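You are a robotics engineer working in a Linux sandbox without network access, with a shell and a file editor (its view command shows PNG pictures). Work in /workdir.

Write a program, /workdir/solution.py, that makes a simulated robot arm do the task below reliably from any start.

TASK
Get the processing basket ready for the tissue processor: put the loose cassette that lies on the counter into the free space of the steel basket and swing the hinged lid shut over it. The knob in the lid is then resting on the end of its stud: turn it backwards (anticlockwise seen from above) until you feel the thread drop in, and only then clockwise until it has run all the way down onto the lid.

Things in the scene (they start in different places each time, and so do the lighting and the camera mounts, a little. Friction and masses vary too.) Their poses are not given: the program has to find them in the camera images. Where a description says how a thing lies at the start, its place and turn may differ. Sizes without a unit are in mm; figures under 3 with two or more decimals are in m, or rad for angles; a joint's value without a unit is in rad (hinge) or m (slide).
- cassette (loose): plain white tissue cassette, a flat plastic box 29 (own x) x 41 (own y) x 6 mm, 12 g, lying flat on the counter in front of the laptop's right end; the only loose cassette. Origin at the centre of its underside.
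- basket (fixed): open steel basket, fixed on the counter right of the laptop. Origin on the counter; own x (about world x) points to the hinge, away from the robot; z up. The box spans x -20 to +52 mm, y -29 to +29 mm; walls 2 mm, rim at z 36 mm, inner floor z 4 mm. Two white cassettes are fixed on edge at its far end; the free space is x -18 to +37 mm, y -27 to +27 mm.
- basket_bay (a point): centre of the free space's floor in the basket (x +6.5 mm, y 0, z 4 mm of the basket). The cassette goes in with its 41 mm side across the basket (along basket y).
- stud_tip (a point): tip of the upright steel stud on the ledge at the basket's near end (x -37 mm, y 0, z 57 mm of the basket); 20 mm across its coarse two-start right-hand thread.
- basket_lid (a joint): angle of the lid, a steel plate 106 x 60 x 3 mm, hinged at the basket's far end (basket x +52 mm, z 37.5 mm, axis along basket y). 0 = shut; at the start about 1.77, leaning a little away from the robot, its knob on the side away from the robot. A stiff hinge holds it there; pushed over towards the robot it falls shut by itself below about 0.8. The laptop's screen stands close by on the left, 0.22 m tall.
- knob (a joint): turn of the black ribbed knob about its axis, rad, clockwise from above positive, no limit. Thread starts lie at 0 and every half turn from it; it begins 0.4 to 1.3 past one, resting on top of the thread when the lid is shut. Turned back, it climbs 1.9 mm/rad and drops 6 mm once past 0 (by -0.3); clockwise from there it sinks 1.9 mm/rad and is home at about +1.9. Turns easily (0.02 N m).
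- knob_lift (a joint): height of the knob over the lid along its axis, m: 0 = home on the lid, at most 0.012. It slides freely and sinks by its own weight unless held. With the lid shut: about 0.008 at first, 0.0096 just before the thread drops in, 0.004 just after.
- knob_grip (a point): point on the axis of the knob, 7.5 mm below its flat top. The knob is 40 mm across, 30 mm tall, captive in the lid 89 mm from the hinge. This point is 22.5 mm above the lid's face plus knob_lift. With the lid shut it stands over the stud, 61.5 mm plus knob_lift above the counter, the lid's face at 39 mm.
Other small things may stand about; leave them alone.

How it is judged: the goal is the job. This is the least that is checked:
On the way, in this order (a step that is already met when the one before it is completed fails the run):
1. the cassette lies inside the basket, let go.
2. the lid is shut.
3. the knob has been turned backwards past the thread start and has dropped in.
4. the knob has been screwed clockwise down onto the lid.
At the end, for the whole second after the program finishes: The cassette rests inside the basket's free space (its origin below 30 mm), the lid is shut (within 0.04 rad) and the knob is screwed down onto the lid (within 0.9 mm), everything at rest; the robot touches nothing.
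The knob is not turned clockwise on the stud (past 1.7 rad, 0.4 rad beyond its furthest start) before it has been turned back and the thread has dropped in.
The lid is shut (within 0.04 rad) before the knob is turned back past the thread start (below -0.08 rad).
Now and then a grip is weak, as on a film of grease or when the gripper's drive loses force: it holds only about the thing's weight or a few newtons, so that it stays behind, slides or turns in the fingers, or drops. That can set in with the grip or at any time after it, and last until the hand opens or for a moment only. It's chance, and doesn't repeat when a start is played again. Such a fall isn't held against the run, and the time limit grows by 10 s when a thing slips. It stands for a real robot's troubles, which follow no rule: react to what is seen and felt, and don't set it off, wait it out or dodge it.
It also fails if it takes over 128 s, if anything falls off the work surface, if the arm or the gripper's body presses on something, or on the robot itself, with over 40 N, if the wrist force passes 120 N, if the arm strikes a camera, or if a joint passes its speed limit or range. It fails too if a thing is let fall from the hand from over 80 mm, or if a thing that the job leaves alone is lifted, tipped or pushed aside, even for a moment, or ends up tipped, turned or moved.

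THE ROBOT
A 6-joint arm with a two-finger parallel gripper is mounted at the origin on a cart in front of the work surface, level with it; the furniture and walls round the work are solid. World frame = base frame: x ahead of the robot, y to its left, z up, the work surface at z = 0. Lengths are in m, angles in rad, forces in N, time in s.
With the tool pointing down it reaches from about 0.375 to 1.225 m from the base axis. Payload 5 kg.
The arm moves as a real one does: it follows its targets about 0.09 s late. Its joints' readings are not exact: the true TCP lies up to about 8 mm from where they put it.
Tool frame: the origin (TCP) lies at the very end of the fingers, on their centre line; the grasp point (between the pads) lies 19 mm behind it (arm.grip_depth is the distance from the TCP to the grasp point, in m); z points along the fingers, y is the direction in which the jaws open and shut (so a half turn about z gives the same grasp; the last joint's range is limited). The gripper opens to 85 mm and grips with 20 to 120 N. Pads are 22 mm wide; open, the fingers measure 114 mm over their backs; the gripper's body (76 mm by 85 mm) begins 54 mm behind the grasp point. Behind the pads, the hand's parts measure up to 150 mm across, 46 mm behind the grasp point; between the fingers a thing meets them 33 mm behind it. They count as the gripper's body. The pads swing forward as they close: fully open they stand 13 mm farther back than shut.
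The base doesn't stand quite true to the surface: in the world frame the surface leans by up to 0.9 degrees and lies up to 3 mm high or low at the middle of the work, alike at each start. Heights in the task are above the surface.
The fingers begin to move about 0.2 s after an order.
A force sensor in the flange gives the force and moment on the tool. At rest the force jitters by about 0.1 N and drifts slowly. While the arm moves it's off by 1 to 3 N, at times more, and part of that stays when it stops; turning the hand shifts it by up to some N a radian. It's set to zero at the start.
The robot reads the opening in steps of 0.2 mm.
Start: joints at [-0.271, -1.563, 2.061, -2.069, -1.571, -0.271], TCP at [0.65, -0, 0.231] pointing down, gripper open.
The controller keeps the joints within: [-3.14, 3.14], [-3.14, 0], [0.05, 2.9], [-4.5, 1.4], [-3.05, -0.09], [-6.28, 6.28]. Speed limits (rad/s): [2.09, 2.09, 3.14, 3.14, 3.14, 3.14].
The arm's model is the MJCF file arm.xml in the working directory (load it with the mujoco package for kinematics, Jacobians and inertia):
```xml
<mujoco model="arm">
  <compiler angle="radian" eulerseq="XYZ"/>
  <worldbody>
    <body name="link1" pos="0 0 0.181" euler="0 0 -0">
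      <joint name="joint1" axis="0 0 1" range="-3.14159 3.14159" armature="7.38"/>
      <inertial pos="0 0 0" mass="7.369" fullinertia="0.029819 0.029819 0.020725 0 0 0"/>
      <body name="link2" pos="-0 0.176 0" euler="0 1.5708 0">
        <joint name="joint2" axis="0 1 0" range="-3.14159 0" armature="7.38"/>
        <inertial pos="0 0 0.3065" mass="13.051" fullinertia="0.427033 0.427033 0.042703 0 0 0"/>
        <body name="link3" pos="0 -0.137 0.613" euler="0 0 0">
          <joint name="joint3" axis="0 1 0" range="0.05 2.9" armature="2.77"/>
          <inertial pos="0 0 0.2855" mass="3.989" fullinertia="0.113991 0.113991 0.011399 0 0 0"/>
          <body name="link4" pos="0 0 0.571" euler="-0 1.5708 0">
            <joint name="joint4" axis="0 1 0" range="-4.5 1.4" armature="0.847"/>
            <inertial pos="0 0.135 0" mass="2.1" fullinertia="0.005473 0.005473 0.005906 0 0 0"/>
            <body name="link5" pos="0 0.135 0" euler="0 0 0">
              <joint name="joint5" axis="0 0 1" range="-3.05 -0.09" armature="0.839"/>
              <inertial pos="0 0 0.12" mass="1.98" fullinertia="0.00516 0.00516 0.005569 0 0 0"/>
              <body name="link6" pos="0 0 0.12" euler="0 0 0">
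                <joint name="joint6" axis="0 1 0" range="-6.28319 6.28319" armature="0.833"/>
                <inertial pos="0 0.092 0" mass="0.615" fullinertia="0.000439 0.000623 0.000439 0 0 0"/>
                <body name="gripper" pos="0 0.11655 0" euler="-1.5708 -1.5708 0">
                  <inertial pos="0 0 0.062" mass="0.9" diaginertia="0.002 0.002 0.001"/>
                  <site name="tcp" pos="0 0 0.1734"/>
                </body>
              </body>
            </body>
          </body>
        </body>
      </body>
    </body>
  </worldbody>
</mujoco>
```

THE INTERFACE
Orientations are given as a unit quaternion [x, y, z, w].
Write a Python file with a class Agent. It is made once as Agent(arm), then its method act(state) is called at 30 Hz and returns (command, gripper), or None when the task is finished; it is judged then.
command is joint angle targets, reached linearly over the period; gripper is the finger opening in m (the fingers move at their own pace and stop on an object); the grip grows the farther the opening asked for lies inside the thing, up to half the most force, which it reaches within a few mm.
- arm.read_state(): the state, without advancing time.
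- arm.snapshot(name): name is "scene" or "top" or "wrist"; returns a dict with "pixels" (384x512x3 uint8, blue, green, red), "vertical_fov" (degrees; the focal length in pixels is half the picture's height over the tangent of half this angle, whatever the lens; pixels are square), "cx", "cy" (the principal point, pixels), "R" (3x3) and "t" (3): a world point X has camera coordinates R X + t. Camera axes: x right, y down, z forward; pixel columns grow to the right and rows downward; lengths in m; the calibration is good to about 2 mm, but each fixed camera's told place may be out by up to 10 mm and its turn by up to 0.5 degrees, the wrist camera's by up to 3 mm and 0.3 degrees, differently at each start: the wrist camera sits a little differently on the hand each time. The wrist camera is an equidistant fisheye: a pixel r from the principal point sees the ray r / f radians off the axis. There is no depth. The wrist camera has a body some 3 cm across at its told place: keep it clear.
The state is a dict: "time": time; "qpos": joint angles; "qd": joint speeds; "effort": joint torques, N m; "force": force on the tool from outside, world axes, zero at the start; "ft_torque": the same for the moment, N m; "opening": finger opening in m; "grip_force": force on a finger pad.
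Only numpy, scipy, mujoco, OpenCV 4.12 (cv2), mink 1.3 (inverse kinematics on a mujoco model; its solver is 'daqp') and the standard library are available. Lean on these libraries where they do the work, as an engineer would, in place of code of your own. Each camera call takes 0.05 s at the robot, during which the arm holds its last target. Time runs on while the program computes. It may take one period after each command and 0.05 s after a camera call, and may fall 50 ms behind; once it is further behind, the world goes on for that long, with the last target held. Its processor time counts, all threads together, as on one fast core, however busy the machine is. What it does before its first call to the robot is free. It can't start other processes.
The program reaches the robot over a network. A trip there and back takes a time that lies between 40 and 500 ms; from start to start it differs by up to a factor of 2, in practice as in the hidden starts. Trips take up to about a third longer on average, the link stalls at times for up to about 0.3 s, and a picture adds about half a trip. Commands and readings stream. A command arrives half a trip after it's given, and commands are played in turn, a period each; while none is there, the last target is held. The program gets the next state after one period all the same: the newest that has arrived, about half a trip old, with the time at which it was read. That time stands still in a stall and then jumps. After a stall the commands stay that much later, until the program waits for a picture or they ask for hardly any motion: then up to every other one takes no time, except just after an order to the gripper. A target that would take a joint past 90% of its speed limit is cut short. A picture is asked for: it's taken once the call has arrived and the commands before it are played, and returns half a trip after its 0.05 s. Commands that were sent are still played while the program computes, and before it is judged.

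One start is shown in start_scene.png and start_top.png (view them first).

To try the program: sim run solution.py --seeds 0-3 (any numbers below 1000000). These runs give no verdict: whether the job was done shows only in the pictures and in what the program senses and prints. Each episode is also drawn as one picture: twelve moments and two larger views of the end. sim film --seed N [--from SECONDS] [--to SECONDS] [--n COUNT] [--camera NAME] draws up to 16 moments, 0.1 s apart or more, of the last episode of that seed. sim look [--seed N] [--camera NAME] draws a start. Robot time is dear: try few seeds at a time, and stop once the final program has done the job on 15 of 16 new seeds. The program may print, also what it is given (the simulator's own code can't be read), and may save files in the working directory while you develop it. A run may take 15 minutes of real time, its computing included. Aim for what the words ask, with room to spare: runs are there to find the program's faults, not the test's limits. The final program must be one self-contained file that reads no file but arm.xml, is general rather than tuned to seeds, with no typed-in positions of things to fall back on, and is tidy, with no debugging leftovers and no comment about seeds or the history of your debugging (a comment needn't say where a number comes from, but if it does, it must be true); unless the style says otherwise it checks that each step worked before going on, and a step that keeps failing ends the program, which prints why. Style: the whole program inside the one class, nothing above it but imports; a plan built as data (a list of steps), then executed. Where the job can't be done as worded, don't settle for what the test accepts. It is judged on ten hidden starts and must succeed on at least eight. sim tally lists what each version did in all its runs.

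View /workdir/start_scene.png

View /workdir/start_top.png

```bash
cd /workdir; ls -la; sim --help; sim run --help; sim look --help; sim film --help; nproc; python -V; cat arm.xml | head -5
```

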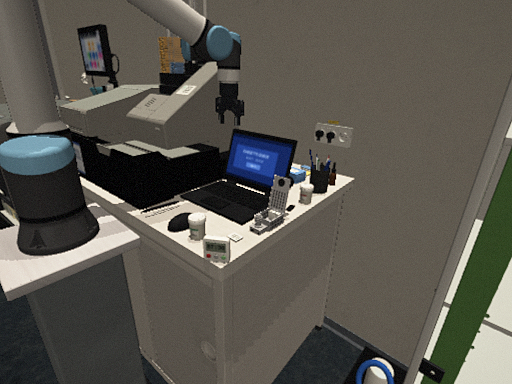

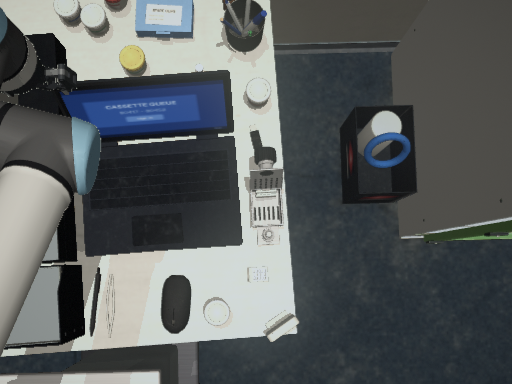

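```text
total 572
drwxr-xr-x  3 agent agent   4096 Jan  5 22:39 .
drwxr-xr-x 23 root  root    4096 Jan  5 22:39 ..
-rw-r--r--  1 agent agent   1916 Jan  1  1970 arm.xml
drwxr-xr-x  2 agent agent   4096 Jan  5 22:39 pics
-rw-r--r--  1 agent agent 355337 Jan  1  1970 start_scene.png
-rw-r--r--  1 agent agent 211946 Jan  1  1970 start_top.png
usage: sim [-h] {run,look,film,tally} ...

positional arguments:
  {run,look,film,tally}

options:
  -h, --help            show this help message and exit
usage: sim run [-h] [--seeds SEEDS] [--film] program

positional arguments:
  program

options:
  -h, --help     show this help message and exit
  --seeds SEEDS
  --film
usage: sim look [-h] [--seed SEED] [--camera CAMERA]

options:
  -h, --help       show this help message and exit
  --seed SEED
  --camera CAMERA
usage: sim film [-h] [--seed SEED] [--from START] [--to STOP] [--n N]
                [--camera CAMERA]

options:
  -h, --help       show this help message and exit
  --seed SEED
  --from START
  --to STOP
  --n N
  --camera CAMERA
4
Python 3.13.15
<mujoco model="arm">
  <compiler angle="radian" eulerseq="XYZ"/>
  <worldbody>
    <body name="link1" pos="0 0 0.181" euler="0 0 -0">
      <joint name="joint1" axis="0 0 1" range="-3.14159 3.14159" armature="7.38"/>
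```

```bash
cd /workdir; ls pics; for s in 1 2 3; do sim look --seed $s --camera top; done; sim look --seed 1 --camera wrist; sim look --seed 1; ls -la pics; sim tally
```

```text
picture: /workdir/pics/look_1.png
picture: /workdir/pics/look_2.png
picture: /workdir/pics/look_3.png
picture: /workdir/pics/look_4.png
picture: /workdir/pics/look_5.png
total 1276
drwxr-xr-x 2 agent agent   4096 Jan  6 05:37 .
drwxr-xr-x 3 agent agent   4096 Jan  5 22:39 ..
-rw-r--r-- 1 agent agent 216783 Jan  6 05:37 look_1.png
-rw-r--r-- 1 agent agent 217477 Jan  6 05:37 look_2.png
-rw-r--r-- 1 agent agent 215627 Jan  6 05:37 look_3.png
-rw-r--r-- 1 agent agent 286967 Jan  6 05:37 look_4.png
-rw-r--r-- 1 agent agent 351925 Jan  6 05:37 look_5.png
no runs yet
```

```bash
cd /workdir; python -c "
import cv2,numpy as np
a=[cv2.imread(f'pics/look_{i}.png') for i in range(1,6)]+[cv2.imread('start_top.png')]
print([x.shape for x in a])
cv2.imwrite('m.png',np.vstack([np.hstack(a[:3]),np.hstack(a[3:])]))"
```

View /workdir/m.png

```text
[(384, 512, 3), (384, 512, 3), (384, 512, 3), (384, 512, 3), (384, 512, 3), (384, 512, 3)]
```

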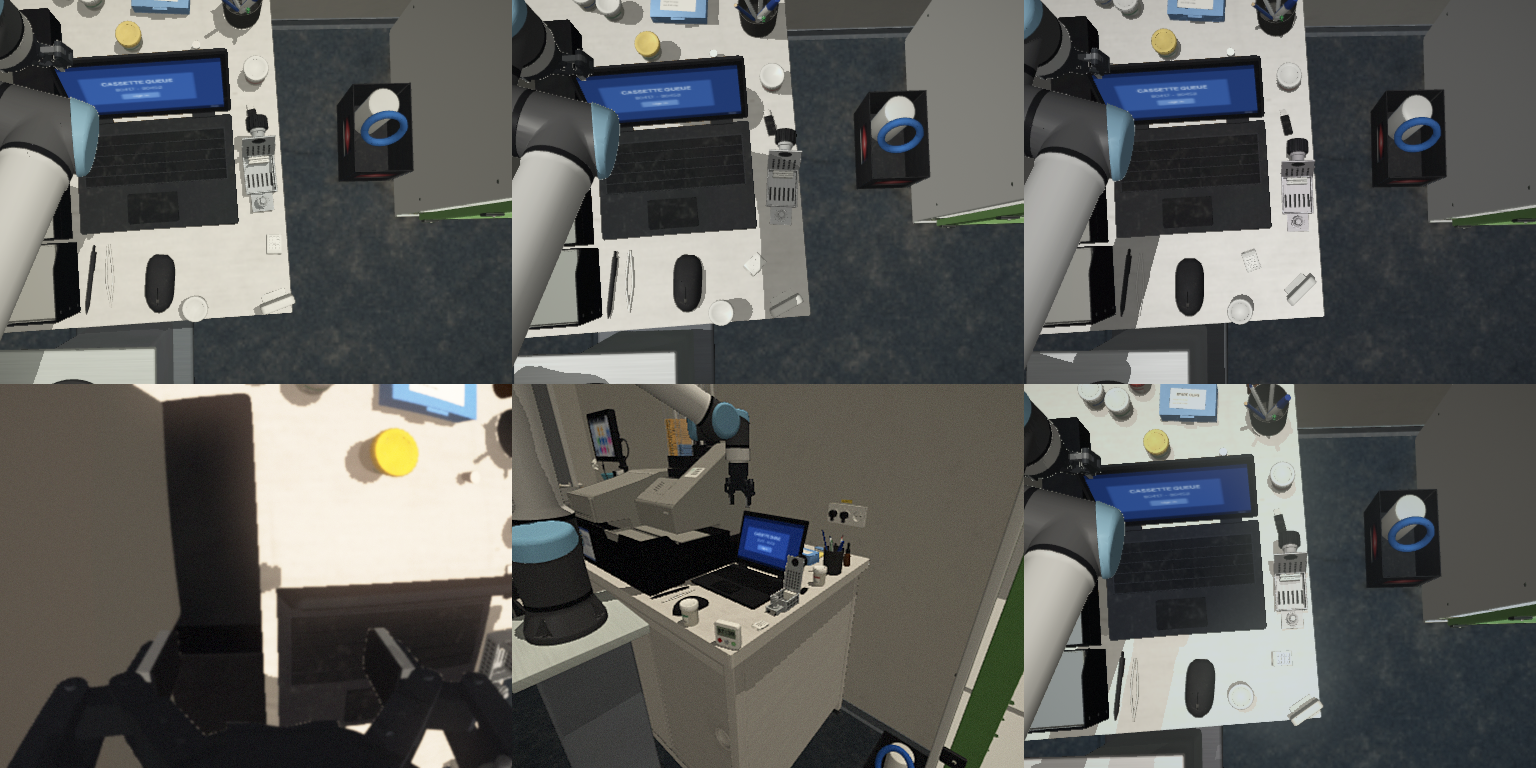

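```bash
cd /workdir; mkdir -p data; cat > probe0.py <<'E'
import numpy as np, pickle, time, mujoco
class Agent:
    def __init__(s, arm):
        s.arm=arm; s.n=0
        print([a for a in dir(arm) if not a.startswith('_')], arm.grip_depth)
    def act(s, st):
        s.n+=1
        if s.n<4:
            print(st); return st['qpos'], 0.085
        d={}
        for c in ('top','scene','wrist'):
            d[c]=s.arm.snapshot(c); print(c,{k:v for k,v in d[c].items() if k!='pixels'}, s.arm.read_state()['time'])
            print(' pos', -np.array(d[c]['R']).T@d[c]['t'])
        d['st']=st
        pickle.dump(d,open('data/p0_%d.pkl'%(time.time()*1000%1e8),'wb'))
        m=mujoco.MjModel.from_xml_path('arm.xml');D=mujoco.MjData(m);D.qpos[:]=st['qpos'];mujoco.mj_forward(m,D)
        R=D.site_xmat[0].reshape(3,3);p=D.site_xpos[0];print(p,R)
        w=d['wrist'];print('cam in tool',R.T@(-np.array(w['R']).T@w['t']-p),R.T@np.array(w['R']).T)
        return None
E
time sim run probe0.py --seeds 0-1; ls data pics
```

```text
seed 0: ran (2.84 s)
  peaks (forces smoothed over 0.04 s; joint_speed as a share of its limit): {'wrist_N': 0.03, 'joint_speed': 0.0}
  printed:
    ['MotionError', 'grip_depth', 'read_state', 'snapshot'] 0.0187
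    {'time': 0.0, 'qpos': array([-0.27101187, -1.56330642,  2.06122264, -2.06879539, -1.57079971,
           -0.27103109]), 'qd': array([ 0.00091091, -0.00071924, -0.00184933, -0.00116085, -0.00189586,
            0.00036365]), 'effort': array([-2.59323769e-01, -4.20854030e+01, -4.13766218e+01, -4.11110643e+00,
           -5.95712770e-03,  3.94539169e-03]), 'force': array([0., 0., 0.]), 'ft_torque': array([-7.48787655e-05, -1.05356815e-03,  6.37314332e-04]), 'grip_force': 0.0, 'opening': 0.085511}
    {'time': 0.0, 'qpos': array([-0.27101187, -1.56330642,  2.06122264, -2.06879539, -1.57079971,
           -0.27103109]), 'qd': array([ 0.00091091, -0.00071924, -0.00184933, -0.00116085, -0.00189586,
            0.00036365]), 'effort': array([-2.59323769e-01, -4.20854030e+01, -4.13766218e+01, -4.11110643e+00,
           -5.95712770e-03,  3.94539169e-03]), 'force': array([0., 0., 0.]), 'ft_torque': array([-7.48787655e-05, -1.05356815e-03,  6.37314332e-04]), 'grip_force': 0.0, 'opening': 0.085511}
    {'time': 0.0, 'qpos': array([-0.27101187, -1.56330642,  2.06122264, -2.06879539, -1.57079971,
           -0.27103109]), 'qd': array([ 0.00091091, -0.00071924, -0.00184933, -0.00116085, -0.00189586,
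            0.00036365]), 'effort': array([-2.59323769e-01, -4.20854030e+01, -4.13766218e+01, -4.11110643e+00,
           -5.95712770e-03,  3.94539169e-03]), 'force': array([0., 0., 0.]), 'ft_torque': array([-7.48787655e-05, -1.05356815e-03,  6.37314332e-04]), 'grip_force': 0.0, 'opening': 0.085511}
    top {'vertical_fov': 29.865457273894656, 'cx': 244.589854249582, 'cy': 201.3939463397933, 'R': array([[-1.65050872e-04, -9.99997399e-01, -2.27466829e-03],
           [-9.97535878e-01,  3.24229910e-04, -7.01574385e-02],
           [ 7.01579936e-02,  2.25748368e-03, -9.97533338e-01]]), 't': array([-0.31405228,  0.46291857,  1.38342281])} 0.4417
     pos [ 0.36466788 -0.31732461  1.41177319]
    scene {'vertical_fov': 68.43280709325106, 'cx': 255.88474064413654, 'cy': 190.2196819463419, 'R': array([[ 0.67250559, -0.73908721, -0.03855287],
           [-0.31461776, -0.23834746, -0.91880692],
           [ 0.66988946,  0.63003221, -0.39281996]]), 't': array([-0.54291661,  0.14460458,  0.80470754])} 0.8917
     pos [-0.12845548 -0.87378825  0.42803789]
    wrist {'vertical_fov': 60.501596716743066, 'cx': 257.90224552889316, 'cy': 188.87999453301725, 'R': array([[ 4.48797863e-05, -9.99999997e-01,  6.42411047e-05],
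           [-9.58544944e-01, -2.47143433e-05,  2.84941380e-01],
           [-2.84941377e-01, -7.43660943e-05, -9.58544942e-01]]), 't': array([0.00764871, 0.58544937, 0.56448367])} 1.3833
     pos [0.72202394 0.00770516 0.37426372]
    [ 6.50005047e-01 -1.26397696e-05  2.31332802e-01] [[ 9.99999997e-01  2.28935868e-05  7.18397078e-05]
     [ 2.28955368e-05 -9.99999999e-01 -2.71438145e-05]
     [ 7.18390863e-05  2.71454593e-05 -9.99999997e-01]]
    cam in tool [ 0.07202934 -0.00771227 -0.14292596] [[ 2.19888645e-05 -9.58524472e-01 -2.85010239e-01]
     [ 9.99999999e-01  1.05046761e-05  4.18226214e-05]
     [-3.70940659e-05 -2.85010240e-01  9.58524471e-01]]
seed 1: ran (2.5 s)
  peaks (forces smoothed over 0.04 s; joint_speed as a share of its limit): {'wrist_N': 0.03, 'joint_speed': 0.0}
  printed:
    ['MotionError', 'grip_depth', 'read_state', 'snapshot'] 0.0187
    {'time': 0.0, 'qpos': array([-0.27099741, -1.56329317,  2.06120247, -2.06880978, -1.57079562,
           -0.27099285]), 'qd': array([-0.00050743,  0.00028059, -0.00154682, -0.00039259,  0.00205093,
            0.00215326]), 'effort': array([-2.57144980e-01, -4.20985781e+01, -4.13716490e+01, -4.10961433e+00,
            5.14549559e-03,  9.28282859e-03]), 'force': array([0., 0., 0.]), 'ft_torque': array([0.01221145, 0.0081405 , 0.00460141]), 'grip_force': 0.0, 'opening': 0.085511}
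    {'time': 0.0, 'qpos': array([-0.27099741, -1.56329317,  2.06120247, -2.06880978, -1.57079562,
           -0.27099285]), 'qd': array([-0.00050743,  0.00028059, -0.00154682, -0.00039259,  0.00205093,
            0.00215326]), 'effort': array([-2.57144980e-01, -4.20985781e+01, -4.13716490e+01, -4.10961433e+00,
            5.14549559e-03,  9.28282859e-03]), 'force': array([0., 0., 0.]), 'ft_torque': array([0.01221145, 0.0081405 , 0.00460141]), 'grip_force': 0.0, 'opening': 0.085511}
    {'time': 0.0, 'qpos': array([-0.27099741, -1.56329317,  2.06120247, -2.06880978, -1.57079562,
           -0.27099285]), 'qd': array([-0.00050743,  0.00028059, -0.00154682, -0.00039259,  0.00205093,
            0.00215326]), 'effort': array([-2.57144980e-01, -4.20985781e+01, -4.13716490e+01, -4.10961433e+00,
            5.14549559e-03,  9.28282859e-03]), 'force': array([0., 0., 0.]), 'ft_torque': array([0.01221145, 0.0081405 , 0.00460141]), 'grip_force': 0.0, 'opening': 0.085511}
    top {'vertical_fov': 29.865457273894656, 'cx': 244.589854249582, 'cy': 201.3939463397933, 'R': array([[-1.91465330e-02, -9.99816549e-01, -5.28237767e-04],
           [-9.98760377e-01,  1.91505817e-02, -4.59452301e-02],
           [ 4.59469175e-02, -3.52108913e-04, -9.98943821e-01]]), 't': array([-0.31879392,  0.42978387,  1.38598799])} 0.3583
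     pos [ 0.35946542 -0.32647803  1.40410225]
    scene {'vertical_fov': 68.43280709325106, 'cx': 255.88474064413654, 'cy': 190.2196819463419, 'R': array([[ 0.67613551, -0.73671281, -0.00974711],
           [-0.29497062, -0.25854595, -0.91986212],
           [ 0.67515413,  0.62482655, -0.39212074]]), 't': array([-0.55040941,  0.13919381,  0.77577565])} 0.7333
     pos [-0.11055871 -0.85423089  0.42687193]
    wrist {'vertical_fov': 60.501596716743066, 'cx': 257.90224552889316, 'cy': 188.87999453301725, 'R': array([[ 2.07515775e-05, -9.99999998e-01,  6.60687281e-05],
           [-9.58551111e-01, -1.06710381e-06,  2.84920633e-01],
           [-2.84920632e-01, -6.92428053e-05, -9.58551109e-01]]), 't': array([0.00766918, 0.58547243, 0.56447903])} 1.1
     pos [0.72203681 0.0077089  0.37426832]
    [ 6.50020960e-01 -6.43261151e-06  2.31338767e-01] [[ 9.99999996e-01 -8.93866699e-07  9.34627504e-05]
     [-8.91164616e-07 -1.00000000e+00 -2.89108416e-05]
     [ 9.34627762e-05  2.89107582e-05 -9.99999995e-01]]
    cam in tool [ 0.0720292  -0.00771126 -0.14292305] [[ 2.16489170e-05 -9.58524478e-01 -2.85010220e-01]
     [ 9.99999999e-01  1.01611923e-05  4.17850471e-05]
     [-3.71559468e-05 -2.85010221e-01  9.58524477e-01]]
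seed 0 drawn, picture: /workdir/pics/film_2_0.png
seed 1 drawn, picture: /workdir/pics/film_2_1.png
2 run
data:
p0_13848047.pkl
p0_13848770.pkl

pics:
film_2_0.png
film_2_1.png
look_1.png
look_2.png
look_3.png
look_4.png
look_5.png

real	0m7.609s
user	0m0.018s
sys	0m0.005s
```

```bash
cd /workdir; cat > util.py <<'E'
import numpy as np, cv2, pickle, glob
def proj(s,X,fish):
    P=np.asarray(X)@np.array(s['R']).T+s['t']; f=192/np.tan(np.radians(s['vertical_fov'])/2)
    if fish:
        r=np.hypot(P[...,0],P[...,1])+1e-12; k=f*np.arctan2(r,P[...,2])/r
    else: k=f/P[...,2]
    return np.stack([s['cx']+k*P[...,0],s['cy']+k*P[...,1]],-1)
def rect(s,c,half,res,z,fish):
    u=np.arange(-half[0],half[0],res);v=np.arange(-half[1],half[1],res)
    X=np.stack(np.broadcast_arrays(c[0]-u[:,None],c[1]-v[None,:],z),-1)
    p=proj(s,X,fish).astype(np.float32)
    return cv2.remap(s['pixels'],p[...,0],p[...,1],cv2.INTER_CUBIC)
E
python -c "
from util import *
o=[]
for f in sorted(glob.glob('data/p0*')):
    d=pickle.load(open(f,'rb')); o.append(rect(d['top'],(0.45,-0.32),(0.27,0.17),0.0005,0.0,0))
cv2.imwrite('m.png',np.hstack(o))
s=d['scene']['pixels'][140:280,170:340]; cv2.imwrite('m2.png',cv2.resize(s,None,fx=6,fy=6,interpolation=cv2.INTER_CUBIC))
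"
```

View /workdir/m.png

View /workdir/m2.png

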